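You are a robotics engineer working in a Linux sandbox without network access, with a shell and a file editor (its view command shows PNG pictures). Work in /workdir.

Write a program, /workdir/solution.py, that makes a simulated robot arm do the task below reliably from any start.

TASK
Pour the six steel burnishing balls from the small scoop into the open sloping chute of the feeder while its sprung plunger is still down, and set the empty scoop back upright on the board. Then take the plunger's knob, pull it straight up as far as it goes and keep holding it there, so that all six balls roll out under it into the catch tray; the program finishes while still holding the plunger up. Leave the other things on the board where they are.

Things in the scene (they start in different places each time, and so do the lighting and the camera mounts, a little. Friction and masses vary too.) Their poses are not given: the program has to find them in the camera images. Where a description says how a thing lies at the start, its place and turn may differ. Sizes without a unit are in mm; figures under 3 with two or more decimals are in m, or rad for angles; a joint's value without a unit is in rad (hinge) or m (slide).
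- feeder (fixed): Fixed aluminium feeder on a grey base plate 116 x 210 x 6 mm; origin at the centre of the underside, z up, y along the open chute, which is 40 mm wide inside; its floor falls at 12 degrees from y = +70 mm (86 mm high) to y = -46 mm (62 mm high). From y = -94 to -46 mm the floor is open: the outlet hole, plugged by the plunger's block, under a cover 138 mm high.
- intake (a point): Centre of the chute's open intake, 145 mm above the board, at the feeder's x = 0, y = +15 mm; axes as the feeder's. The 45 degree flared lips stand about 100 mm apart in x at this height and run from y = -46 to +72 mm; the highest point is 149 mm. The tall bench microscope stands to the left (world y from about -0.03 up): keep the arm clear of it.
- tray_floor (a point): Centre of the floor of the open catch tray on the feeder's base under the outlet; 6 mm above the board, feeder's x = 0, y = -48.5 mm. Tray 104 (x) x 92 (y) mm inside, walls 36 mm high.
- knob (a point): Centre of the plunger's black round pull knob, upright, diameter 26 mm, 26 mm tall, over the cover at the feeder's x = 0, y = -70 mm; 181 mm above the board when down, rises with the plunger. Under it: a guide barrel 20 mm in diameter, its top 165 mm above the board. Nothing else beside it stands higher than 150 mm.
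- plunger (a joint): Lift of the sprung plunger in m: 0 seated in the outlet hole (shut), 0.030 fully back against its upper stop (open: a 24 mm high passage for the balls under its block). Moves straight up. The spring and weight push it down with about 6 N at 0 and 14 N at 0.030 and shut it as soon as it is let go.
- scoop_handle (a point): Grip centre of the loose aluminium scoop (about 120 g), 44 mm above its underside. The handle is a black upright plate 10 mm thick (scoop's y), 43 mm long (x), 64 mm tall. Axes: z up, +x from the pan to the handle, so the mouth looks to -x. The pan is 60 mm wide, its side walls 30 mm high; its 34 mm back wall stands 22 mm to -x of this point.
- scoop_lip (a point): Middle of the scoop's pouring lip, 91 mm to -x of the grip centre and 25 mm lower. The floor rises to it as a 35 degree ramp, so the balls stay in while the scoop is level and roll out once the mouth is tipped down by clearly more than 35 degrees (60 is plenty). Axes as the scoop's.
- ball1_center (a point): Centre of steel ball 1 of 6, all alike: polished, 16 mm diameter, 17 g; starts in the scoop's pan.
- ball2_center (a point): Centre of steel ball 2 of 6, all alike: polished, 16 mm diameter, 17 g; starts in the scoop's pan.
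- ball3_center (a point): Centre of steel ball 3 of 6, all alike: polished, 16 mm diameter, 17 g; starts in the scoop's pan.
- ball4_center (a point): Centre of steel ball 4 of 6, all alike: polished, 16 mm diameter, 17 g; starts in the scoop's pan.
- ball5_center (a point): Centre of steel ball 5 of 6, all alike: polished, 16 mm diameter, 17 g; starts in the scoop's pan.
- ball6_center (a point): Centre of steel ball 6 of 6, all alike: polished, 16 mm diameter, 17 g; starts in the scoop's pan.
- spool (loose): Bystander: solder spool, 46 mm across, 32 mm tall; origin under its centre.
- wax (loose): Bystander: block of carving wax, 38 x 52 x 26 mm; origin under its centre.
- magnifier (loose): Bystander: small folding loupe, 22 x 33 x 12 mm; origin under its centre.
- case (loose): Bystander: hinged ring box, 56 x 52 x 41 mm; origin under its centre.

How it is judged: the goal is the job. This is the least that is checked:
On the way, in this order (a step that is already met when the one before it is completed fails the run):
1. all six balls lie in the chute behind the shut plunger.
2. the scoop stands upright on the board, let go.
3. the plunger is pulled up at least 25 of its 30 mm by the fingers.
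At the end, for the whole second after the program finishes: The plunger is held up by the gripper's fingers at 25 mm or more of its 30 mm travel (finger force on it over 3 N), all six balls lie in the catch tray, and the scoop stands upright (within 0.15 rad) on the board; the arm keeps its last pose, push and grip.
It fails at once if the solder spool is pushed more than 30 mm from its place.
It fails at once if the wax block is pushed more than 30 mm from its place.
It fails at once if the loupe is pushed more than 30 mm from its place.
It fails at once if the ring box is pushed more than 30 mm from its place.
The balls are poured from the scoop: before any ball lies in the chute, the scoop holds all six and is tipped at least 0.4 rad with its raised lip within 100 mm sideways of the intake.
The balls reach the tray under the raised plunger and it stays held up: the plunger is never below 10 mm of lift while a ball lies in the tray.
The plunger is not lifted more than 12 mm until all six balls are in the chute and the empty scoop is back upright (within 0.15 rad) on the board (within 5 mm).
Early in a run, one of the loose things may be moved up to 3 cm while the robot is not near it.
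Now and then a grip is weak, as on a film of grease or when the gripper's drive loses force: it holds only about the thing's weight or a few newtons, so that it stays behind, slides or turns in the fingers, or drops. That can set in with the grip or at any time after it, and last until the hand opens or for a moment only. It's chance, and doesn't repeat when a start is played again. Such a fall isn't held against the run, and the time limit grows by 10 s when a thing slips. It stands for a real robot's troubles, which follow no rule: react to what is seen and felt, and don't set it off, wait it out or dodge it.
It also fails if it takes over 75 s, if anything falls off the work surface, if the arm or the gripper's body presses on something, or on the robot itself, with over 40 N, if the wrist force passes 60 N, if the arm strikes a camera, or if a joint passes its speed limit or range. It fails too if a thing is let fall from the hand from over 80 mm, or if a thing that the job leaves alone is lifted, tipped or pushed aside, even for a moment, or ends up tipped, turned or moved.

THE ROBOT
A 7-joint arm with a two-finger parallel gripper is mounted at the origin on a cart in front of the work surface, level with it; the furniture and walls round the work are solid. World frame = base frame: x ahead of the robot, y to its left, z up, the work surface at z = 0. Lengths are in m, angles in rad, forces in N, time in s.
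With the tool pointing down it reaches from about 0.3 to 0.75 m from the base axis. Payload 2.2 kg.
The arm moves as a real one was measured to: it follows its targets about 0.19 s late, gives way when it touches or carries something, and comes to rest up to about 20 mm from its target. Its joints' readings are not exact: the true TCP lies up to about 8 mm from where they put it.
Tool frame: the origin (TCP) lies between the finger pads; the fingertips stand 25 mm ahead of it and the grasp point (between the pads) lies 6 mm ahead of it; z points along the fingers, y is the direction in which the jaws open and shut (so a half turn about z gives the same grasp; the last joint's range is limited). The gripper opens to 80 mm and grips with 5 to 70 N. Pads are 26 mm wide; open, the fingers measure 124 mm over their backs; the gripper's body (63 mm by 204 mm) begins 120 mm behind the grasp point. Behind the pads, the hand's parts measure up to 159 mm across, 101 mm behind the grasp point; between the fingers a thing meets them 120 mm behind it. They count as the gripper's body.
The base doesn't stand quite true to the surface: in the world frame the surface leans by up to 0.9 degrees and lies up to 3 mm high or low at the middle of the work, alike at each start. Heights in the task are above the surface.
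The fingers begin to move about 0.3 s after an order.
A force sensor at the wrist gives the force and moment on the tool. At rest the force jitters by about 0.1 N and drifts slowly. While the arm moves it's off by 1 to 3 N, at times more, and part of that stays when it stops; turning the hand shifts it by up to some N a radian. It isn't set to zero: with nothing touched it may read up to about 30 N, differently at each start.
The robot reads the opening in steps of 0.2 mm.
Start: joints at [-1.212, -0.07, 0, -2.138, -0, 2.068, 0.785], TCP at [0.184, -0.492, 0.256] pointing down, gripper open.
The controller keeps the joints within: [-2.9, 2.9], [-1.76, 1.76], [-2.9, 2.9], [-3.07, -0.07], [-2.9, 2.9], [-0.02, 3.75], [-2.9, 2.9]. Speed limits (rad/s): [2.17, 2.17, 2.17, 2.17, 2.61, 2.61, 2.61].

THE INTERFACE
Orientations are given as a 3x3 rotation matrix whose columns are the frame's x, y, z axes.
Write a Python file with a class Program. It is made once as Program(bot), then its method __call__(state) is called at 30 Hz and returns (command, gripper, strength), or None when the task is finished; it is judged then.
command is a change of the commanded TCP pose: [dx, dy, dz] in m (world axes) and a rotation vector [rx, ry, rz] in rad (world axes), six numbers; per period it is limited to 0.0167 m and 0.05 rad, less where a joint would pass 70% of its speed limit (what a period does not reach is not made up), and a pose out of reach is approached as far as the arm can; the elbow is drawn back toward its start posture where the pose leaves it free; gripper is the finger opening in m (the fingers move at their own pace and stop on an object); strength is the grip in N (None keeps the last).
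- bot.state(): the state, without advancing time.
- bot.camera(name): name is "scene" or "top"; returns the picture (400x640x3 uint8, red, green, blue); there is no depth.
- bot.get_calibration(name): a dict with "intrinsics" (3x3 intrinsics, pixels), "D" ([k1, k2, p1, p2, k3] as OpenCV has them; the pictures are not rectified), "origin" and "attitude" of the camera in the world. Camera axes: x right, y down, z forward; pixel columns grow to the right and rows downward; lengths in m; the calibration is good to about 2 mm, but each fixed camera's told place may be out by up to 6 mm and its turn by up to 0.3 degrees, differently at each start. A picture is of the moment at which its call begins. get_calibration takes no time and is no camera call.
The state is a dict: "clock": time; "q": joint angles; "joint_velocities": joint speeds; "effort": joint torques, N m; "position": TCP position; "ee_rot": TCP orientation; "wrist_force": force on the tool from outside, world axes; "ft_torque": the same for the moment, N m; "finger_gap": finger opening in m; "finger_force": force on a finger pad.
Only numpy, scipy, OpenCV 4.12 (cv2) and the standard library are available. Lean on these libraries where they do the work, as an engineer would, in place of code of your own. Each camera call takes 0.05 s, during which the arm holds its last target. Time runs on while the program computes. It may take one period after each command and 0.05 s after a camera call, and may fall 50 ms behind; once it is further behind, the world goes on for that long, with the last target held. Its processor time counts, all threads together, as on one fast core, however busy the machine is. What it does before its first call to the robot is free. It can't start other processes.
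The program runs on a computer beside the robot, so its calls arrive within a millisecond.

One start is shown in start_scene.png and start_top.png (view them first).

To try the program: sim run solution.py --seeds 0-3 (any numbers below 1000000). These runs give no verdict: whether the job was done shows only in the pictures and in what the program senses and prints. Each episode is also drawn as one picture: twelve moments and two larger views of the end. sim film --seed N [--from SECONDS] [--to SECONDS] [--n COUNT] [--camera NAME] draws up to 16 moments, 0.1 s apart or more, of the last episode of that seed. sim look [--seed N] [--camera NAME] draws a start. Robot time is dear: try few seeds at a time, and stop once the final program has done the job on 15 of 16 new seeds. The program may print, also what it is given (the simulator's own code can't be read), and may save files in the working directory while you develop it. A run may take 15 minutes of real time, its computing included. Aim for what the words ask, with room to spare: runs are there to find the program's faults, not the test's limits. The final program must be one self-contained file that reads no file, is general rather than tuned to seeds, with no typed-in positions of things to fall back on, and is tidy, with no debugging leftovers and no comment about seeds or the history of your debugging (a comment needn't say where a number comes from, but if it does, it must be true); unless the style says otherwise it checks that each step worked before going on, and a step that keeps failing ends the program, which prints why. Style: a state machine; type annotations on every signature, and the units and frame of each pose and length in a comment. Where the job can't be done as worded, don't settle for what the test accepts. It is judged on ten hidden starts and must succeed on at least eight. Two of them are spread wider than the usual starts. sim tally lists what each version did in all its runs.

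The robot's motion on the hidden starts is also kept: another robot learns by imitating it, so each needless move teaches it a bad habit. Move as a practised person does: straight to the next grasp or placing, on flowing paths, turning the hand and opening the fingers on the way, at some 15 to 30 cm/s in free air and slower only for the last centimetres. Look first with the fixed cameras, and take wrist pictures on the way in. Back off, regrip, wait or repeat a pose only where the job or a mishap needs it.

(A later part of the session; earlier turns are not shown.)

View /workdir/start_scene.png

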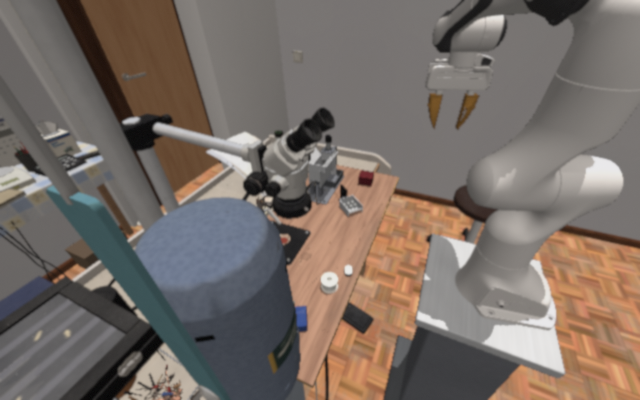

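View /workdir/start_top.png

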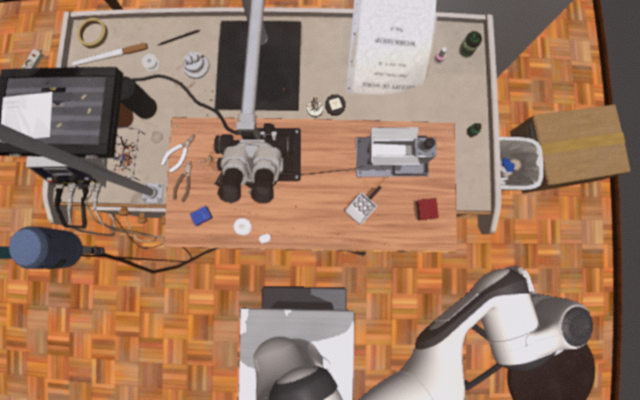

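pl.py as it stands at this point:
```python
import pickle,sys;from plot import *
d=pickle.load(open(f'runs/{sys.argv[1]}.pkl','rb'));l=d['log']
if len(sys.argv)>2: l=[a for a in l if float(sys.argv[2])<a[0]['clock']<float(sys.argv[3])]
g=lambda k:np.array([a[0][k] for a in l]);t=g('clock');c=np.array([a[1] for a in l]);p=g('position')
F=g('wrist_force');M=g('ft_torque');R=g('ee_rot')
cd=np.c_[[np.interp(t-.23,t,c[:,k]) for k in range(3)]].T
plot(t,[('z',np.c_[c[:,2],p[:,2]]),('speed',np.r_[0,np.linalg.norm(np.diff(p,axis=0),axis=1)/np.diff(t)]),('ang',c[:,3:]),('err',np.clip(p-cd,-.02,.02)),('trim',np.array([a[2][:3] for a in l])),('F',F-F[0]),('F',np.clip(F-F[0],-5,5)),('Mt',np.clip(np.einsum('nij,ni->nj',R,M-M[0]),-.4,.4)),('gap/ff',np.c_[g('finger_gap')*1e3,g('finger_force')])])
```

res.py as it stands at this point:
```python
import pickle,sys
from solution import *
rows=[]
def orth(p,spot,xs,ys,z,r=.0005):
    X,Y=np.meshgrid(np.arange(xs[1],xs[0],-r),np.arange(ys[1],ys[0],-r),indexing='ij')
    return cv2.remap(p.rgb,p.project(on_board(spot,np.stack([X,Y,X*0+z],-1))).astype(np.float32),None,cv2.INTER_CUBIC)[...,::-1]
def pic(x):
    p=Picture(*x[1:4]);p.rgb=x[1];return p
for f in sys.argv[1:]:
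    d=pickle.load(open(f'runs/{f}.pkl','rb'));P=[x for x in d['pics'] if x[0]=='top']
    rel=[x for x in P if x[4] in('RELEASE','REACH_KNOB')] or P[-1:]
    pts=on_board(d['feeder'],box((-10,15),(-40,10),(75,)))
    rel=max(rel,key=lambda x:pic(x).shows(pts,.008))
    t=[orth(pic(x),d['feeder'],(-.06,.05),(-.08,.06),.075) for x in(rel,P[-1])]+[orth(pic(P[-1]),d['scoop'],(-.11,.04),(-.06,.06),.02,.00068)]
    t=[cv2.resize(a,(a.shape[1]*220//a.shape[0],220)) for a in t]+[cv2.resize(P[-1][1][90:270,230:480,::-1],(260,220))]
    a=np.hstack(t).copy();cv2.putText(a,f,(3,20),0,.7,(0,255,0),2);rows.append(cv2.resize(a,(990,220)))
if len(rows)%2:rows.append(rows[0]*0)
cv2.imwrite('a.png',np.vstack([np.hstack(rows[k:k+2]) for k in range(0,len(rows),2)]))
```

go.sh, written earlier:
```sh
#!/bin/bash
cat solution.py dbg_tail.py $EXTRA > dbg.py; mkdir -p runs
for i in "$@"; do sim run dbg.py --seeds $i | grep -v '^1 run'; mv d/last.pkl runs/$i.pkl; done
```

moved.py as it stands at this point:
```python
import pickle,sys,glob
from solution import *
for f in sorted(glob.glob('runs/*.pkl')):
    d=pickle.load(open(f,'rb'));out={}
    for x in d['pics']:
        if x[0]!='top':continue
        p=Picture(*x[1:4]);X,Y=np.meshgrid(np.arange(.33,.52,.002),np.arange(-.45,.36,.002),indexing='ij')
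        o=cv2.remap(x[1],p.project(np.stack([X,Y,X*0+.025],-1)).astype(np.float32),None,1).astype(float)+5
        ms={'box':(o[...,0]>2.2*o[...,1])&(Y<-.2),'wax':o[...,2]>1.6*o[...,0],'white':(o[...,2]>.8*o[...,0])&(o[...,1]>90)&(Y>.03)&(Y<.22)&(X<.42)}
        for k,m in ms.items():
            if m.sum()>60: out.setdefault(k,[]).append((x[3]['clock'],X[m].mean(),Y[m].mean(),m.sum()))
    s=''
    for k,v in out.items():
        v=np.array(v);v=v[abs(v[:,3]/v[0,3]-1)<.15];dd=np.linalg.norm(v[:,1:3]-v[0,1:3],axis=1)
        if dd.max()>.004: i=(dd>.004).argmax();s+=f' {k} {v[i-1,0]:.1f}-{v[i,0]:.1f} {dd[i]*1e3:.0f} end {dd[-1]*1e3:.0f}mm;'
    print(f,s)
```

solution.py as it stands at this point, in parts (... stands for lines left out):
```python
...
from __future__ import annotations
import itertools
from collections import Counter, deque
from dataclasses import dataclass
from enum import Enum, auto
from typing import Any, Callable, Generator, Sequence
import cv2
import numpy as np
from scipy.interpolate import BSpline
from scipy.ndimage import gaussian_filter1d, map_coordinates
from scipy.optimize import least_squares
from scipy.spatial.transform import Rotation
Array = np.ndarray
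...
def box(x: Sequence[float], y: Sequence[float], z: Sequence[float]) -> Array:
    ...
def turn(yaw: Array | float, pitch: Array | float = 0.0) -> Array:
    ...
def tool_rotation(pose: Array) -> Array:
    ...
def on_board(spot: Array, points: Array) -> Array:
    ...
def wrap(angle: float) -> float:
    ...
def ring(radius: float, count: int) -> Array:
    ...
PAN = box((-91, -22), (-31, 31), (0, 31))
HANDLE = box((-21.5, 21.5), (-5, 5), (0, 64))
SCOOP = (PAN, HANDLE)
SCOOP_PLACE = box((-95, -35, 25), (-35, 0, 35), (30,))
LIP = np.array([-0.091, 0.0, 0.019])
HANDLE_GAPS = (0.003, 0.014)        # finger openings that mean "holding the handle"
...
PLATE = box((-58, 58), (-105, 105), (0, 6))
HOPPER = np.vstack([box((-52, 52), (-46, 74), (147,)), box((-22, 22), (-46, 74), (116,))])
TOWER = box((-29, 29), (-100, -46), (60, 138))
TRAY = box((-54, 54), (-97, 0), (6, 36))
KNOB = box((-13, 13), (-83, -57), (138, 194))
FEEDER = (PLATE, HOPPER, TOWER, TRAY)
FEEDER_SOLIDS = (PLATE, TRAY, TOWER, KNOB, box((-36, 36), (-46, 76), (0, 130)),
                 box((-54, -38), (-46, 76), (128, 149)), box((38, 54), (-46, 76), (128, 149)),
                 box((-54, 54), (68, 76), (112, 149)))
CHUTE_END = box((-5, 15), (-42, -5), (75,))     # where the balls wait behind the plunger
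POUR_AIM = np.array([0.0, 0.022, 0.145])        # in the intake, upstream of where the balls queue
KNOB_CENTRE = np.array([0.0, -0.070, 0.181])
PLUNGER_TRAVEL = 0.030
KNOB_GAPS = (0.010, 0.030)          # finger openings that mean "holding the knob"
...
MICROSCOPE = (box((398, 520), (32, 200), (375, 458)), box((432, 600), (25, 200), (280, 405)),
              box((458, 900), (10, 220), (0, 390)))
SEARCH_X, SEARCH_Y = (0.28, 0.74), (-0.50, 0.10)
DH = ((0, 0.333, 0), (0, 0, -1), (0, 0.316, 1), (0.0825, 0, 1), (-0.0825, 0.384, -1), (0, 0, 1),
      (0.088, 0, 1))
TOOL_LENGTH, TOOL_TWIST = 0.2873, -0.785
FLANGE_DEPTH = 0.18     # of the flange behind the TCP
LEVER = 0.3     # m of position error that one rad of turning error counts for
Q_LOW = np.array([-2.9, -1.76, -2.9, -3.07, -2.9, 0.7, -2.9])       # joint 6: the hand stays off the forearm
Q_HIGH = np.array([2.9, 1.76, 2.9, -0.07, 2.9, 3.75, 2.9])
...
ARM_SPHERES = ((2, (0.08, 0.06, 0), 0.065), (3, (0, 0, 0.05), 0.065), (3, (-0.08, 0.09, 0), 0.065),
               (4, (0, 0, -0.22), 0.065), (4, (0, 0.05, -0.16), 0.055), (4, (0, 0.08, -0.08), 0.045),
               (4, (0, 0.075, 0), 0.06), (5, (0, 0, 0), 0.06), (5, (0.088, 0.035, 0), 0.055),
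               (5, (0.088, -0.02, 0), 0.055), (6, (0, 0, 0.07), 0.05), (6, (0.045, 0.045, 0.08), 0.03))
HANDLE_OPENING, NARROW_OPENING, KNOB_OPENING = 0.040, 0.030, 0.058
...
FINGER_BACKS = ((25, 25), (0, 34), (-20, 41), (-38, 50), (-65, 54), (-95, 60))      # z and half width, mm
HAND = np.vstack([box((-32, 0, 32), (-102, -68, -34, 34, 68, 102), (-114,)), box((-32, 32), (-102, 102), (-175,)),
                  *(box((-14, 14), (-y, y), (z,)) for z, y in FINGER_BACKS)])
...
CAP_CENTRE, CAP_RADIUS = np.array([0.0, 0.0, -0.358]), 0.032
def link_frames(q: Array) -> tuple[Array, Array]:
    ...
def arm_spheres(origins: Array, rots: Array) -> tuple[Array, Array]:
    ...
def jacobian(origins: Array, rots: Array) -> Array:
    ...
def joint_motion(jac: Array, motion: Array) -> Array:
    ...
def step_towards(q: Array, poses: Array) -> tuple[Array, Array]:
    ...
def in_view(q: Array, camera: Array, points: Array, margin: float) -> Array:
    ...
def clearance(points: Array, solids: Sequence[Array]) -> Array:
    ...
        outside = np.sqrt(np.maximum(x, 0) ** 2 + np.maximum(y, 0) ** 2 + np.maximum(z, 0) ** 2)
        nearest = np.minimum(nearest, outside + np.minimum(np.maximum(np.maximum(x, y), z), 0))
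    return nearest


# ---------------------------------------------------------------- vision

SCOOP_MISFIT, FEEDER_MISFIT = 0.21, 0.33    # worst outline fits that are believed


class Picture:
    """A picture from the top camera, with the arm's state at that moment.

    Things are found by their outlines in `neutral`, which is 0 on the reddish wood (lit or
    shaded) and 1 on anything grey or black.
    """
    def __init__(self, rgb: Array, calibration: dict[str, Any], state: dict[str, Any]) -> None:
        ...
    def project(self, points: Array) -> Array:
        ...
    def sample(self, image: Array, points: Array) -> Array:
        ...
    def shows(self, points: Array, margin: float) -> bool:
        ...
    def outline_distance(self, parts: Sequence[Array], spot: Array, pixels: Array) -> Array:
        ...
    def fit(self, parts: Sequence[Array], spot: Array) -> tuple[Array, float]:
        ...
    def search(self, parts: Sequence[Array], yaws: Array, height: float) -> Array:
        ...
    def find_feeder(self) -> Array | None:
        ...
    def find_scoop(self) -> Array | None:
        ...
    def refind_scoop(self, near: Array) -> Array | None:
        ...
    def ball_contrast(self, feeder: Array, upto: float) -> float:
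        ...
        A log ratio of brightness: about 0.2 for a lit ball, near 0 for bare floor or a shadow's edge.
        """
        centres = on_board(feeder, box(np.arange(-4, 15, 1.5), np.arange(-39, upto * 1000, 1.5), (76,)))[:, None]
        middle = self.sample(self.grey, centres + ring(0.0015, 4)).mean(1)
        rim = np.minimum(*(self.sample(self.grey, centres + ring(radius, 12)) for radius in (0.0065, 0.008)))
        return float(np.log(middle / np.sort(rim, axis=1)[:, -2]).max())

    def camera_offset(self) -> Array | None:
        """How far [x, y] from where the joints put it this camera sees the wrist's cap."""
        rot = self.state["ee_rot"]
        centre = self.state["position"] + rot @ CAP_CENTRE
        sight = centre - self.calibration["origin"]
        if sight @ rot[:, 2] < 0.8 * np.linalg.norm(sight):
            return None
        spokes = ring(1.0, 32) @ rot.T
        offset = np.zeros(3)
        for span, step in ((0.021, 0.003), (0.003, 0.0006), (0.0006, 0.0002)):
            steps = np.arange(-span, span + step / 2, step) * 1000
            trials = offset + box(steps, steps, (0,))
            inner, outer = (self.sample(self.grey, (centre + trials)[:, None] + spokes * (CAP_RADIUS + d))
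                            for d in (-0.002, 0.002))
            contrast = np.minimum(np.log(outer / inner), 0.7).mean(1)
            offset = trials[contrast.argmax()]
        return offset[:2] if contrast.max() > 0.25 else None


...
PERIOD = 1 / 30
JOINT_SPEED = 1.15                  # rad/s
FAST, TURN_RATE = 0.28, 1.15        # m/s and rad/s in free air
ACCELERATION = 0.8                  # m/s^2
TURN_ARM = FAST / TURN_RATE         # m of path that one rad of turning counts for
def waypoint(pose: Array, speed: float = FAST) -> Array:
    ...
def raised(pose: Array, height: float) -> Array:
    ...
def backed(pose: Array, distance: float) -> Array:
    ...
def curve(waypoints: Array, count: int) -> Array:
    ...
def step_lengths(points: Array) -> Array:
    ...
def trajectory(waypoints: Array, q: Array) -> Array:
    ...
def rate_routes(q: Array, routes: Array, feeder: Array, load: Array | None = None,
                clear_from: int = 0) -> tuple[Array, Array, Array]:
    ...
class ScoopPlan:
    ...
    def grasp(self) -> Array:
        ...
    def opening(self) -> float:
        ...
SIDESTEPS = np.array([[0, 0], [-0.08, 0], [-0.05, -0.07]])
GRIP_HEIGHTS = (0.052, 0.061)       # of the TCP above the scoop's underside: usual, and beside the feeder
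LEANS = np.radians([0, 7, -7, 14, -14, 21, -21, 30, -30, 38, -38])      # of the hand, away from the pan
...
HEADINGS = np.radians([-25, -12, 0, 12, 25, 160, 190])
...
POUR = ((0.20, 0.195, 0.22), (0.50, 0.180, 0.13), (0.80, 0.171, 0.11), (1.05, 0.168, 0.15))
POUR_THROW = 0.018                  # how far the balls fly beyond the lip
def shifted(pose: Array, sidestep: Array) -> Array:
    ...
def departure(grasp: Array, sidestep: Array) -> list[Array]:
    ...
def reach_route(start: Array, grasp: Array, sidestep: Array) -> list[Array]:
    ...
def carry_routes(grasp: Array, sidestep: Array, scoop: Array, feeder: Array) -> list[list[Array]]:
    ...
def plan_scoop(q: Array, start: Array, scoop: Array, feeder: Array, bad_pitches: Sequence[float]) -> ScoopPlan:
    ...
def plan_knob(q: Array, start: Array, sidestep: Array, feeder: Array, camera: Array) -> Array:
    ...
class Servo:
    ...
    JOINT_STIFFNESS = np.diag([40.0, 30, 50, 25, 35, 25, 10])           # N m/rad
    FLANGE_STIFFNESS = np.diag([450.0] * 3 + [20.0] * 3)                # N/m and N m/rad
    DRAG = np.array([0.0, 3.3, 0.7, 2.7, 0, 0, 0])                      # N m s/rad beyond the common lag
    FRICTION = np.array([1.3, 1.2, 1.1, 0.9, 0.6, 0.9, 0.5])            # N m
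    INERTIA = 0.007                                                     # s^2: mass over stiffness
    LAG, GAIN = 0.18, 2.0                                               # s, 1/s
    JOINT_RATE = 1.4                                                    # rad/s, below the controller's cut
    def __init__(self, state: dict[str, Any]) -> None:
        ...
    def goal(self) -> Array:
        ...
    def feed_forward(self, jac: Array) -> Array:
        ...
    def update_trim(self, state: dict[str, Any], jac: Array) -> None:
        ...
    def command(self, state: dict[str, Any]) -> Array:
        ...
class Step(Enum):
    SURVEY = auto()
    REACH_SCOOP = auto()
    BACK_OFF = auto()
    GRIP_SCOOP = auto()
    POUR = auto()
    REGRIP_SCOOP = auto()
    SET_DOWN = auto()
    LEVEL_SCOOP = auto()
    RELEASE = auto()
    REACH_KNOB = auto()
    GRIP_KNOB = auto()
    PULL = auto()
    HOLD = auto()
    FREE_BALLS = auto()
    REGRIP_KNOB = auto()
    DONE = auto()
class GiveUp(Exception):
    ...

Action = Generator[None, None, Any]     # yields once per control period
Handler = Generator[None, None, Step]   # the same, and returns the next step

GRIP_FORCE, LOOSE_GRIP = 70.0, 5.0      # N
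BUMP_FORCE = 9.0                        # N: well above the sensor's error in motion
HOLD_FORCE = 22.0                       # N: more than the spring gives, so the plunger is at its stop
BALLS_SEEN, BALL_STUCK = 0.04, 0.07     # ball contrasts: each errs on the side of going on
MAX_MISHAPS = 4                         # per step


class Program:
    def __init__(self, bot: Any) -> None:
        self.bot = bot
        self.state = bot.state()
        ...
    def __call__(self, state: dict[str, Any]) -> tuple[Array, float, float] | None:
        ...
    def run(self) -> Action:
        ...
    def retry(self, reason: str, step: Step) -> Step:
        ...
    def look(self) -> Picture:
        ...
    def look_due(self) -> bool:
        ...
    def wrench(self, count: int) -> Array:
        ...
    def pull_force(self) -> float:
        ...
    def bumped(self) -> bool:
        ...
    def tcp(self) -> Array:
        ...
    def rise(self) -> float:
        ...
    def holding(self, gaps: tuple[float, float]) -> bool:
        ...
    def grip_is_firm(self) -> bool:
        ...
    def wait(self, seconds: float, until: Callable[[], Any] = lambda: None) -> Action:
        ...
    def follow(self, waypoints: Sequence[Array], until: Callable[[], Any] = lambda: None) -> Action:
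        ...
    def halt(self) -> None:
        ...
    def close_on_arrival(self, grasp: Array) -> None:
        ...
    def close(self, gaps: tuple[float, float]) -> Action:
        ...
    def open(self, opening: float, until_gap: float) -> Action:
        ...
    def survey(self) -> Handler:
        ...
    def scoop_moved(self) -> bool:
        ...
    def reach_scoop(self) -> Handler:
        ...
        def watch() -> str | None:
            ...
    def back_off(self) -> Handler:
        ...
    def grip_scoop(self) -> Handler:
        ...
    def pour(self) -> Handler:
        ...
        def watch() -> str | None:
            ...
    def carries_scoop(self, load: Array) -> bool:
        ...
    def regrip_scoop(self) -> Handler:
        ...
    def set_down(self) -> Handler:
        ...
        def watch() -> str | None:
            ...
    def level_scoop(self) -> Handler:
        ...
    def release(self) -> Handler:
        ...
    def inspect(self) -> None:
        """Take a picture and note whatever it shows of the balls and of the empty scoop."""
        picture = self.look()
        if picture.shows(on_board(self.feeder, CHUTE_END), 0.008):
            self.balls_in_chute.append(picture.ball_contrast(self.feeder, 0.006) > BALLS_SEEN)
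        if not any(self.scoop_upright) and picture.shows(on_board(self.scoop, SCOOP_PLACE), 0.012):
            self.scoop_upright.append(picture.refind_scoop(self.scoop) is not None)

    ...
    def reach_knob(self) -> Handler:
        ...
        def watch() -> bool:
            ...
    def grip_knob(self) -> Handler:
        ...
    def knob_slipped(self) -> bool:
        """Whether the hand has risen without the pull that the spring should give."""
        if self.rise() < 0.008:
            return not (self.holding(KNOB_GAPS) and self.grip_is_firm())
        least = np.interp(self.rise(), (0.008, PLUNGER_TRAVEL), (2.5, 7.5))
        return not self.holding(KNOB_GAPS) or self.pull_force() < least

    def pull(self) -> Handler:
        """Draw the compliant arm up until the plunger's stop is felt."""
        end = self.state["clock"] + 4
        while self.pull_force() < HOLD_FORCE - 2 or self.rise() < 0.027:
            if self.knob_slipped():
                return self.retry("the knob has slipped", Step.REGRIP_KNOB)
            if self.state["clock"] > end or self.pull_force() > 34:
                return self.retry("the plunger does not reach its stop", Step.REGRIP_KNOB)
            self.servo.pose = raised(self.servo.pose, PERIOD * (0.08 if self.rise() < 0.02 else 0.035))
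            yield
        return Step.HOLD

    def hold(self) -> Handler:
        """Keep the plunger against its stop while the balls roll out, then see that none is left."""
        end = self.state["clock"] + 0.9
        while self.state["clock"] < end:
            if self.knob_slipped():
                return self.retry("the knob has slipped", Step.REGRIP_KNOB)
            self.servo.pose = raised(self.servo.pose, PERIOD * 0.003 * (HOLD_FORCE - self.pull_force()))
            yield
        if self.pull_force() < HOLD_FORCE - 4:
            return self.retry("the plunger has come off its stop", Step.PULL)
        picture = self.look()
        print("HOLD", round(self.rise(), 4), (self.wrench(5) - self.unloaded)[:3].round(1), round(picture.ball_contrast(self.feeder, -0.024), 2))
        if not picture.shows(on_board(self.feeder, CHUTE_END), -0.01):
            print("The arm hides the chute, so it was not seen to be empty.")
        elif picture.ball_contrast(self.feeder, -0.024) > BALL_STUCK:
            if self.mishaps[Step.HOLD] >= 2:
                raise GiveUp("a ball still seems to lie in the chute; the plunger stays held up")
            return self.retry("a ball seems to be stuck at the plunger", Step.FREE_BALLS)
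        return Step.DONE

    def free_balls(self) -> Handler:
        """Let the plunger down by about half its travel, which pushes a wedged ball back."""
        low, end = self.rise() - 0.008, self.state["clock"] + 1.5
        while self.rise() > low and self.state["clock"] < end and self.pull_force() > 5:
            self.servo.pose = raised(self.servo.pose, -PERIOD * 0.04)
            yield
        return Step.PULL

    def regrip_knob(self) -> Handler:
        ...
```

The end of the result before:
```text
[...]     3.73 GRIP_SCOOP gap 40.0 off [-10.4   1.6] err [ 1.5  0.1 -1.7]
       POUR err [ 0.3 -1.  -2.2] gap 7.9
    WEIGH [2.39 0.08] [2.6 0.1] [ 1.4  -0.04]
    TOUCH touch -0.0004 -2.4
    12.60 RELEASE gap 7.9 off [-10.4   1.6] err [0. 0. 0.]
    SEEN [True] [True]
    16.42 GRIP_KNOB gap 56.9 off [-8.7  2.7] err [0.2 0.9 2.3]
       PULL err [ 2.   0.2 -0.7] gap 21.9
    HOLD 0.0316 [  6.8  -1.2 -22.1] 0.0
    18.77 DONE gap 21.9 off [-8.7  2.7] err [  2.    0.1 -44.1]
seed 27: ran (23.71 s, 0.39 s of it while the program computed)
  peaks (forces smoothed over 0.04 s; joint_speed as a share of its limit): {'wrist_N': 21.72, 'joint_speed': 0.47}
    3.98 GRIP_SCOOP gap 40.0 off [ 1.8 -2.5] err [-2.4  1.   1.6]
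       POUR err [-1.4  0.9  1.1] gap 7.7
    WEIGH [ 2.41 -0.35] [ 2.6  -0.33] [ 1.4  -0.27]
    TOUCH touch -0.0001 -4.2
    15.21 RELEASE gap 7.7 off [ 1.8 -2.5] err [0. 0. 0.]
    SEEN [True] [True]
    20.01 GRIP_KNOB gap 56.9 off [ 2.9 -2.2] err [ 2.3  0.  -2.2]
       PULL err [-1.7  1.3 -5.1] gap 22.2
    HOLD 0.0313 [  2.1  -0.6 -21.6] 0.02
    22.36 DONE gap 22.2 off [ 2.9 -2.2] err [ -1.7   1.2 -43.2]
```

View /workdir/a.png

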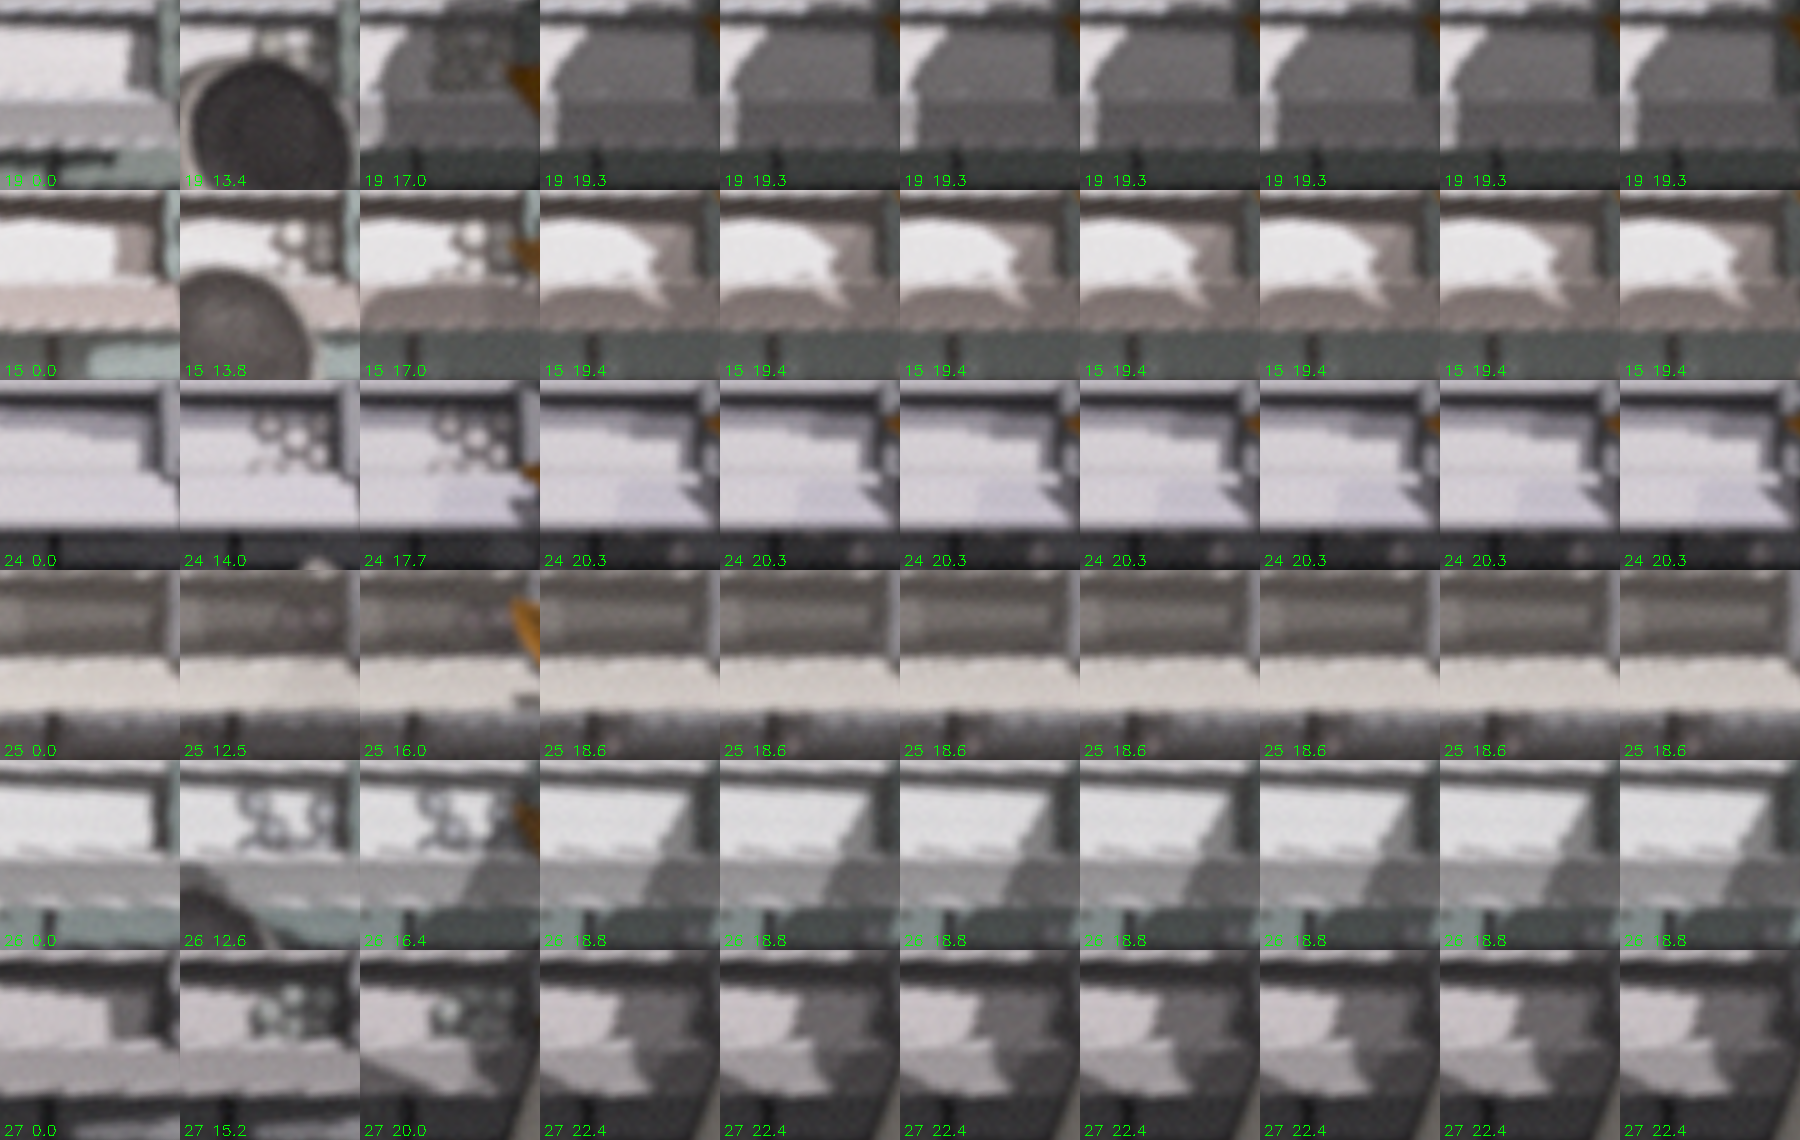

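```bash
cd /workdir; python3 - <<'E'
import pickle,glob
from solution import *
for f in sorted(glob.glob('runs/*.pkl')):
    d=pickle.load(open(f,'rb'));o=[]
    for x in d['pics']:
        p=Picture(*x[1:4])
        if x[0]=='top' and x[4] in('SURVEY','RELEASE','GRIP_KNOB') and p.shows(on_board(d['feeder'],CHUTE_END),.008):
            o.append(f"{x[4][:3]} {p.ball_contrast(d['feeder'],.006):.2f}/{np.median(p.sample(p.grey,on_board(d['feeder'],box((-3,4,11),range(-25,5,5),(75,))))):.0f}")
    print(f,o[:3])
E
python3 - <<'E'
s=open('/workdir/solution.py').read()
def rep(a,b):
    global s
    assert s.count(a)==1,(s.count(a),a)
    s=s.replace(a,b)
rep('''            self.balls_in_chute.append(picture.ball_contrast(self.feeder, 0.006) > BALLS_SEEN)
''','''            seen = picture.ball_contrast(self.feeder, 0.006) > BALL_CONTRAST
            if seen or picture.chute_is_lit(self.feeder):       # in deep shade the balls may not show
                self.balls_in_chute.append(seen)
''')
rep("BALLS_SEEN, BALL_STUCK = 0.04, 0.07     # ball contrasts: each errs on the side of going on\n","")
rep("> BALL_STUCK","> BALL_CONTRAST")
rep("    # worst outline fits that are believed\n","    # worst outline fits that are believed\nBALL_CONTRAST = 0.08                        # least contrast that is taken for a ball\n")
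rep('''    def camera_offset''','''    def chute_is_lit(self, feeder: Array) -> bool:
        floor = on_board(feeder, box((-3, 4, 11), range(-25, 5, 5), (75,)))
        return bool(np.median(self.sample(self.grey, floor)) > 150)

    def camera_offset''')
rep('''    def pull(self)''','''    def draw(self, speed: float) -> None:
        """Raise the reference by one period's worth of `speed` (m/s), yielding to any sideways force."""
        sideways = (self.wrench(2) - self.unloaded)[:2]
        self.servo.pose = self.servo.pose + PERIOD * np.r_[0.002 * sideways, speed, 0, 0]

    def pull(self)''')
rep("self.servo.pose = raised(self.servo.pose, PERIOD * (0.08 if self.rise() < 0.02 else 0.035))","self.draw(0.08 if self.rise() < 0.02 else 0.035)")
rep("self.servo.pose = raised(self.servo.pose, PERIOD * 0.003 * (HOLD_FORCE - self.pull_force()))","self.draw(0.003 * (HOLD_FORCE - self.pull_force()))")
rep("self.servo.pose = raised(self.servo.pose, -PERIOD * 0.04)","self.draw(-0.04)")
open('/workdir/solution.py','w').write(s)
E
cat > x_a.py <<'E'
# weak first grip on the scoop and on the knob, hidden from the finger force; one false ball at the hold
def tamper(s,st,r):
    weak=(s.step in(Step.GRIP_SCOOP,Step.POUR,Step.REGRIP_SCOOP) and not hasattr(s,'o1')) or (s.step in(Step.GRIP_KNOB,Step.PULL) and not s.mishaps[Step.PULL])
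    if s.step is Step.REGRIP_SCOOP and r[1]>0: s.o1=1
    if s.step is Step.POUR and s.rise()>.05: s.o1=1
    s.weak=weak
    return (r[0],r[1],1.0) if weak else r
def inject(s,st):
    if getattr(s,'weak',0) and st['finger_force']>.8:
        if not hasattr(s,'pf'): s.pf=0
        s.pf+=1
        if s.pf==8: print('true finger force',st['finger_force'])
        st['finger_force']=70.
    globals()['BALL_CONTRAST']=-1 if s.step is Step.HOLD and not s.mishaps[Step.HOLD] else .08
E
cat > x_b.py <<'E'
# scoop believed 25 mm off at first; the scoop droops on the way back
def inject(s,st):
    if s.step is Step.REACH_SCOOP and not hasattr(s,'i1'): s.i1=1;s.scoop=s.scoop+[.018,-.018,0]
    if s.step is Step.SET_DOWN and getattr(s,'k',0) and st['finger_gap']<.014: st['finger_force']=70.
_sv=Program.survey
def _s(s):
    r=yield from _sv(s)
    if not hasattr(s,'i1'): s.i1=1;s.scoop=s.scoop+[.018,-.018,0]
    return r
Program.survey=_s
def tamper(s,st,r):
    if s.step is Step.SET_DOWN and np.linalg.norm(s.servo.pose[:2]-s.plan.grasp[:2])<.09:
        s.k=getattr(s,'k',0)+1
        if s.k<10: return r[0],.0098,5.
    return r
PEEK=True
E
EXTRA=x_a.py ./go.sh 7 | grep -v 'drawn\|printed'; EXTRA=x_b.py ./go.sh 1 | grep -v 'drawn\|printed'; python3 pl.py 7
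```

View /workdir/m.png

```text
runs/10.pkl ['SUR 0.01/235', 'REL 0.21/211']
runs/12.pkl ['SUR 0.01/238', 'REL 0.14/176']
runs/13.pkl ['SUR 0.00/208', 'REL 0.29/165']
runs/15.pkl ['SUR 0.01/235', 'GRI 0.36/220']
runs/16.pkl ['SUR 0.01/233', 'REL 0.27/174', 'GRI 0.26/174']
runs/19.pkl ['SUR 0.01/226', 'GRI 0.18/87']
runs/21.pkl ['SUR 0.03/209', 'REL 0.31/142', 'GRI 0.31/143']
runs/24.pkl ['SUR 0.01/203', 'REL 0.29/171', 'GRI 0.31/166']
runs/25.pkl ['SUR 0.07/97', 'REL 0.17/94', 'GRI 0.06/96']
runs/26.pkl ['SUR 0.01/225', 'GRI 0.09/168']
runs/27.pkl ['SUR 0.01/191', 'REL 0.31/136']
runs/4.pkl ['SUR 0.01/237', 'REL 0.24/182']
runs/7.pkl ['SUR 0.02/206', 'REL 0.23/142']
runs/7b.pkl ['SUR 0.02/206', 'REL 0.23/142']
runs/8.pkl ['SUR 0.01/238', 'REL 0.21/199']
seed 7: ran (30.62 s, 0.4 s of it while the program computed)
  peaks (forces smoothed over 0.04 s; joint_speed as a share of its limit): {'wrist_N': 36.31, 'joint_speed': 0.51}
    3.73 GRIP_SCOOP gap 40.0 off [-1.7 -1.5] err [ 1.5  0.  -1.8]
       POUR err [ 0.2 -0.4 -2.6] gap 9.8
    true finger force 4.922861382365227
    WEIGH [2.63 0.1 ] [2.6 0.1] [ 1.4  -0.04]
    TOUCH touch 0.0009 -3.3
    12.17 RELEASE gap 7.9 off [-1.7 -1.5] err [0. 0. 0.]
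    SEEN [True, True] [True]
    16.32 GRIP_KNOB gap 56.9 off [-1.1 -2.7] err [ 1.5 -0.8 -2.2]
    16.6 s, GRIP_KNOB: the knob is not between the fingers.
    16.57 REGRIP_KNOB gap 34.1 off [-1.1 -2.7] err [ 0. -0.  0.]
    SEEN [True, True] [True]
    17.48 GRIP_KNOB gap 57.9 off [-1.1 -2.7] err [-2.5  1.3 -0. ]
       PULL err [-1.6 -0.4 -2.6] gap 29.2
    19.1 s, PULL: the knob has slipped.
    19.12 REGRIP_KNOB gap 22.4 off [-1.1 -2.7] err [0. 0. 0.]
    SEEN [True, True] [True]
    20.67 GRIP_KNOB gap 57.9 off [-1.1 -2.7] err [-1.7  0.9  2.4]
       PULL err [-4.7  1.2 -2.8] gap 22.2
    22.5 s, PULL: the plunger does not reach its stop.
    22.50 REGRIP_KNOB gap 22.2 off [-1.1 -2.7] err [0. 0. 0.]
    SEEN [True, True] [True]
    23.62 GRIP_KNOB gap 57.9 off [-1.1 -2.7] err [-0.3 -1.5  6.5]
       PULL err [-4.7  0.8 -4. ] gap 21.9
    HOLD 0.031 [  0.6   0.1 -22.1] 0.02
    26.5 s, HOLD: a ball seems to be stuck at the plunger.
       PULL err [ -3.9   0.3 -14.4] gap 21.9
    HOLD 0.031 [  0.3   0.5 -22.5] 0.01
    Done: the plunger is held at its upper stop.
    29.27 DONE gap 21.9 off [-1.1 -2.7] err [ -2.7  -1.1 -47.9]
seed 1: ran (22.92 s, 0.64 s of it while the program computed)
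  peaks (forces smoothed over 0.04 s; joint_speed as a share of its limit): {'wrist_N': 23.76, 'joint_speed': 0.51}
    1.1 s, REACH_SCOOP: the scoop has moved.
    3.94 GRIP_SCOOP gap 40.0 off [-5.2  5.4] err [-0.4  0.2  0.5]
       POUR err [-0.6  0.2  0.2] gap 7.7
    WEIGH [ 2.59 -0.09] [ 2.6  -0.07] [ 1.4  -0.13]
    TOUCH touch 0.0001 -2.5
    12.94 RELEASE gap 7.7 off [-5.2  5.4] err [0. 0. 0.]
    SEEN [True, True, True] []
    16.34 GRIP_KNOB gap 56.9 off [-5.5  4.8] err [0.3 0.7 2. ]
       PULL err [ 1.1  1.4 -0.5] gap 21.5
    HOLD 0.0312 [  1.    0.1 -22. ] 0.02
    Done: the plunger is held at its upper stop.
    18.93 DONE gap 21.3 off [-5.5  4.8] err [ -2.7   0.4 -47.3]
```

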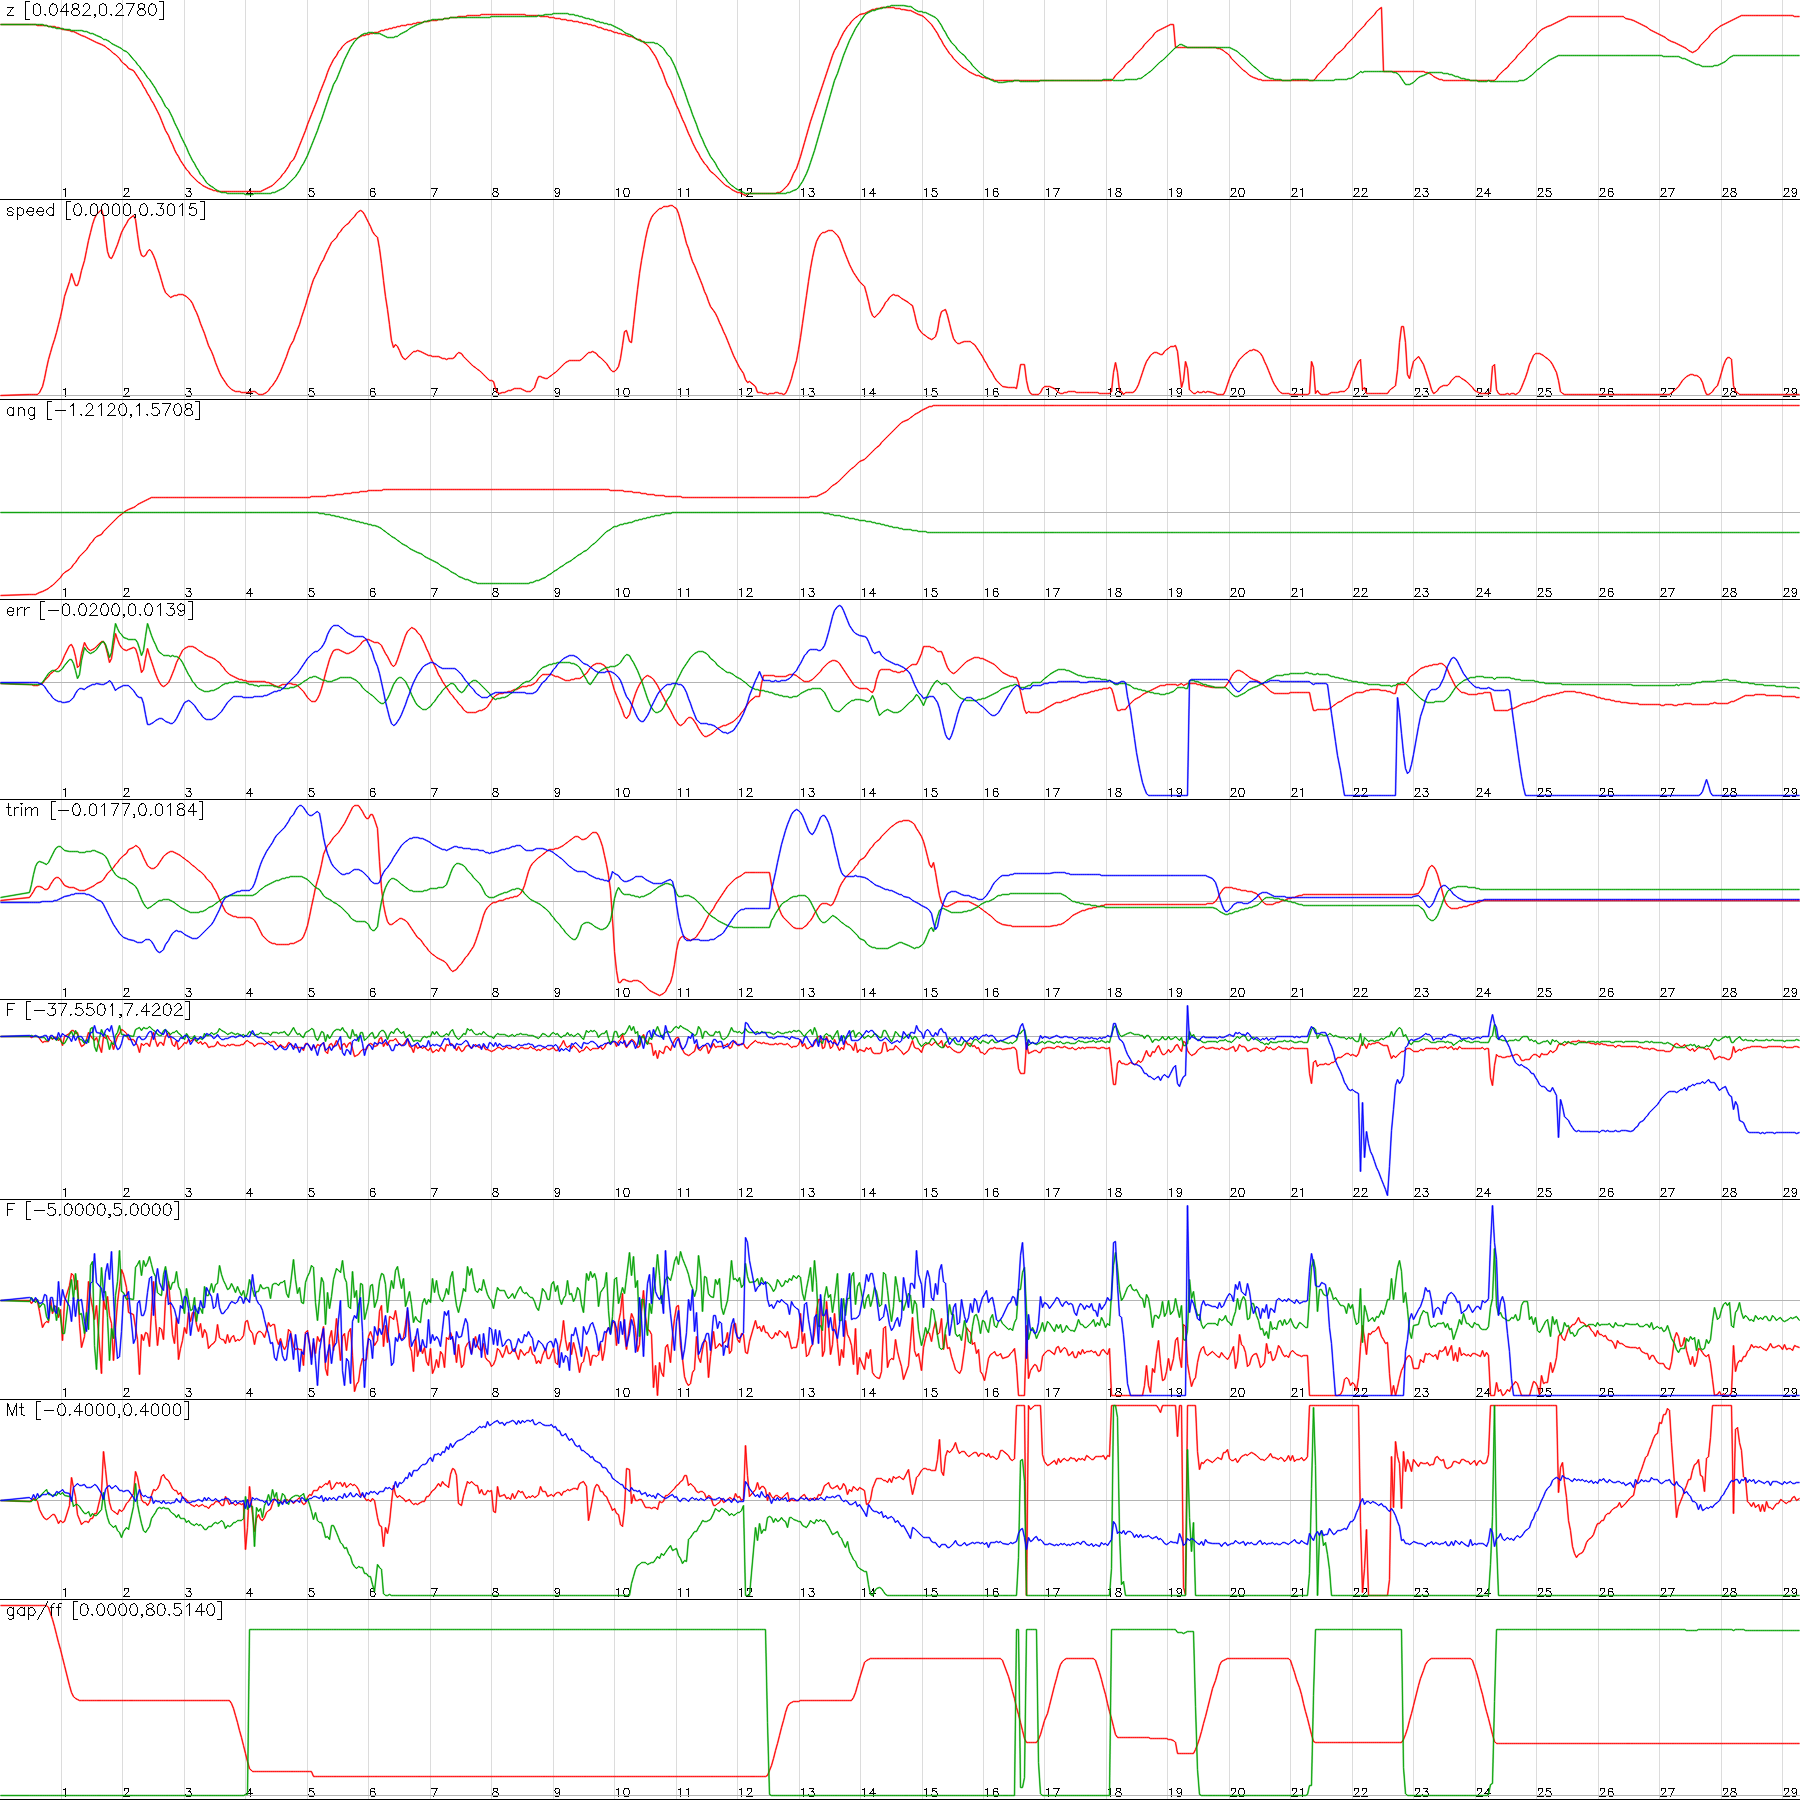

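```bash
cd /workdir; python3 - <<'E'
s=open('/workdir/solution.py').read()
def rep(a,b):
    global s
    assert s.count(a)==1,(s.count(a),a)
    s=s.replace(a,b)
rep('''        while self.pull_force() < HOLD_FORCE - 2 or self.rise() < 0.027:
''','''        # After a slip the plunger may rest on a ball, with less of its travel left.
        travel = 0.003 if self.mishaps[Step.PULL] or self.mishaps[Step.HOLD] else 0.9 * PLUNGER_TRAVEL
        while self.pull_force() < HOLD_FORCE - 2 or self.rise() < travel:
''')
rep("self.draw(0.08 if self.rise() < 0.02 else 0.035)","self.draw(0.08 if self.rise() < 0.02 and self.pull_force() < 15 else 0.035)")
open('/workdir/solution.py','w').write(s)
E
cat > x_b.py <<'E'
# after the pour, re-take the scoop so that it droops by 45 degrees, then set it down again
_rel=Program.release
def _r(s):
    if hasattr(s,'did'): return (yield from _rel(s))
    s.did=1;s.halt();yield from s.open(.03,.02);g=s.plan.grasp;side=np.sign(np.cos(g[3]-s.scoop[2]))
    h=g+np.r_[.008*turn(s.scoop[2])[:,0],0,side*.78]
    yield from s.follow([waypoint(g),waypoint(h)]);yield from s.close(HANDLE_GAPS)
    top=raised(g,.2);yield from s.follow([waypoint(h),waypoint(raised(h,.15)),waypoint(top)])
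    s.plan.carry=np.r_[s.plan.carry[:4],[waypoint(top)]];print('drooped at',s.state['clock'])
    return Step.SET_DOWN
Program.release=_r
PEEK=True
E
cat > x_c.py <<'E'
# the scoop is believed 27 mm off sideways and the re-look is blind: bump or miss, then recovery
_sv=Program.survey;_sm=Program.scoop_moved
def _s(s):
    r=yield from _sv(s)
    if not hasattr(s,'i1'): s.i1=1;s.scoop=s.scoop+np.r_[(turn(s.scoop[2])@np.array(OFF))[:2],0]
    else: s.i1=2
    return r
Program.survey=_s
Program.scoop_moved=lambda s:_sm(s) and s.i1==2 if s.i1==2 else (s.look() and False)
OFF=(0,.022,0)
E
sed 's/OFF=.*/OFF=(-.028,0,0)/' x_c.py > x_d.py
EXTRA=x_b.py ./go.sh 10 | grep -v 'printed'; EXTRA=x_c.py ./go.sh 3 | grep -v 'drawn\|printed';EXTRA=x_d.py ./go.sh 0 | grep -v 'drawn\|printed'; python3 res.py 10 3 0
```

View /workdir/a.png

```text
seed 10: ran (33.67 s, 0.38 s of it while the program computed)
  peaks (forces smoothed over 0.04 s; joint_speed as a share of its limit): {'wrist_N': 34.32, 'joint_speed': 0.6}
    4.05 GRIP_SCOOP gap 38.8 off [-2.2  1.3] err [ 0.7  0.3 -1. ]
       POUR err [ 0.4  0.  -1.1] gap 7.9
    WEIGH [2.77 0.1 ] [2.6 0.1] [ 1.4  -0.04]
    TOUCH touch 0.013 -3.2
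    13.0 s, SET_DOWN: the scoop has shifted in the fingers and touches early.
    13.02 LEVEL_SCOOP gap 7.2 off [-2.2  1.3] err [0. 0. 0.]
    15.38 RELEASE gap 9.8 off [-2.2  1.3] err [0. 0. 0.]
    drooped at 19.5167
    TOUCH touch 0.0394 -9.3
    20.6 s, SET_DOWN: the scoop has shifted in the fingers and touches early.
    20.62 LEVEL_SCOOP gap 5.1 off [-2.2  1.3] err [0. 0. 0.]
    23.72 RELEASE gap 9.6 off [-2.2  1.3] err [0. 0. 0.]
    SEEN [True, True] []
    26.88 GRIP_KNOB gap 56.9 off [-2.6 -0.3] err [ 0.2 -0.6  2.1]
       PULL err [ 2.  -0.8 -1.4] gap 18.7
    HOLD 0.0323 [  2.1  -0.1 -22.1] 0.0
    Done: the plunger is held at its upper stop.
    29.53 DONE gap 17.3 off [-2.6 -0.3] err [ -6.2   0.6 -47.4]
seed 10 drawn, picture: /workdir/pics/film_57_10.png
seed 3: ran (21.27 s, 0.39 s of it while the program computed)
  peaks (forces smoothed over 0.04 s; joint_speed as a share of its limit): {'wrist_N': 21.37, 'joint_speed': 0.47}
    3.29 GRIP_SCOOP gap 40.0 off [-0.5 -6.3] err [-0.5  1.5  1.3]
       POUR err [-1.3  0.7  1.1] gap 7.7
    WEIGH [ 3.47 -0.24] [ 2.6  -0.15] [ 1.4  -0.18]
    TOUCH touch -0.0001 -2.1
    13.56 RELEASE gap 7.7 off [-0.5 -6.3] err [0. 0. 0.]
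    SEEN [True, True] []
    17.54 GRIP_KNOB gap 56.9 off [ 0.  -6.5] err [-0.5  0.4  1.5]
       PULL err [ 3.1 -2.5 -2. ] gap 22.4
    HOLD 0.0314 [  2.4  -1.  -20.9] 0.01
    Done: the plunger is held at its upper stop.
    19.93 DONE gap 22.4 off [ 0.  -6.5] err [ -4.5   1.3 -46.8]
seed 0: ran (19.86 s, 0.39 s of it while the program computed)
  peaks (forces smoothed over 0.04 s; joint_speed as a share of its limit): {'wrist_N': 22.16, 'joint_speed': 0.57}
    3.71 GRIP_SCOOP gap 40.0 off [ 1.  -1.7] err [ 4.8 -1.3  5.9]
       POUR err [ 1.2 -5.9  6.1] gap 7.2
    WEIGH [10.48  0.15] [2.6  0.11] [ 1.4  -0.04]
    TOUCH touch 0.0007 -4.7
    12.31 RELEASE gap 7.2 off [ 1.  -1.7] err [0. 0. 0.]
    SEEN [True, True, True] [True]
    15.99 GRIP_KNOB gap 56.9 off [ 1.6 -2.3] err [ 0.3  0.4 -0.1]
       PULL err [ 0.1  0.3 -2.7] gap 21.9
    HOLD 0.0311 [  0.9   0.4 -21.9] 0.01
    Done: the plunger is held at its upper stop.
    18.51 DONE gap 21.9 off [ 1.6 -2.3] err [ -3.2  -1.  -45.4]
```

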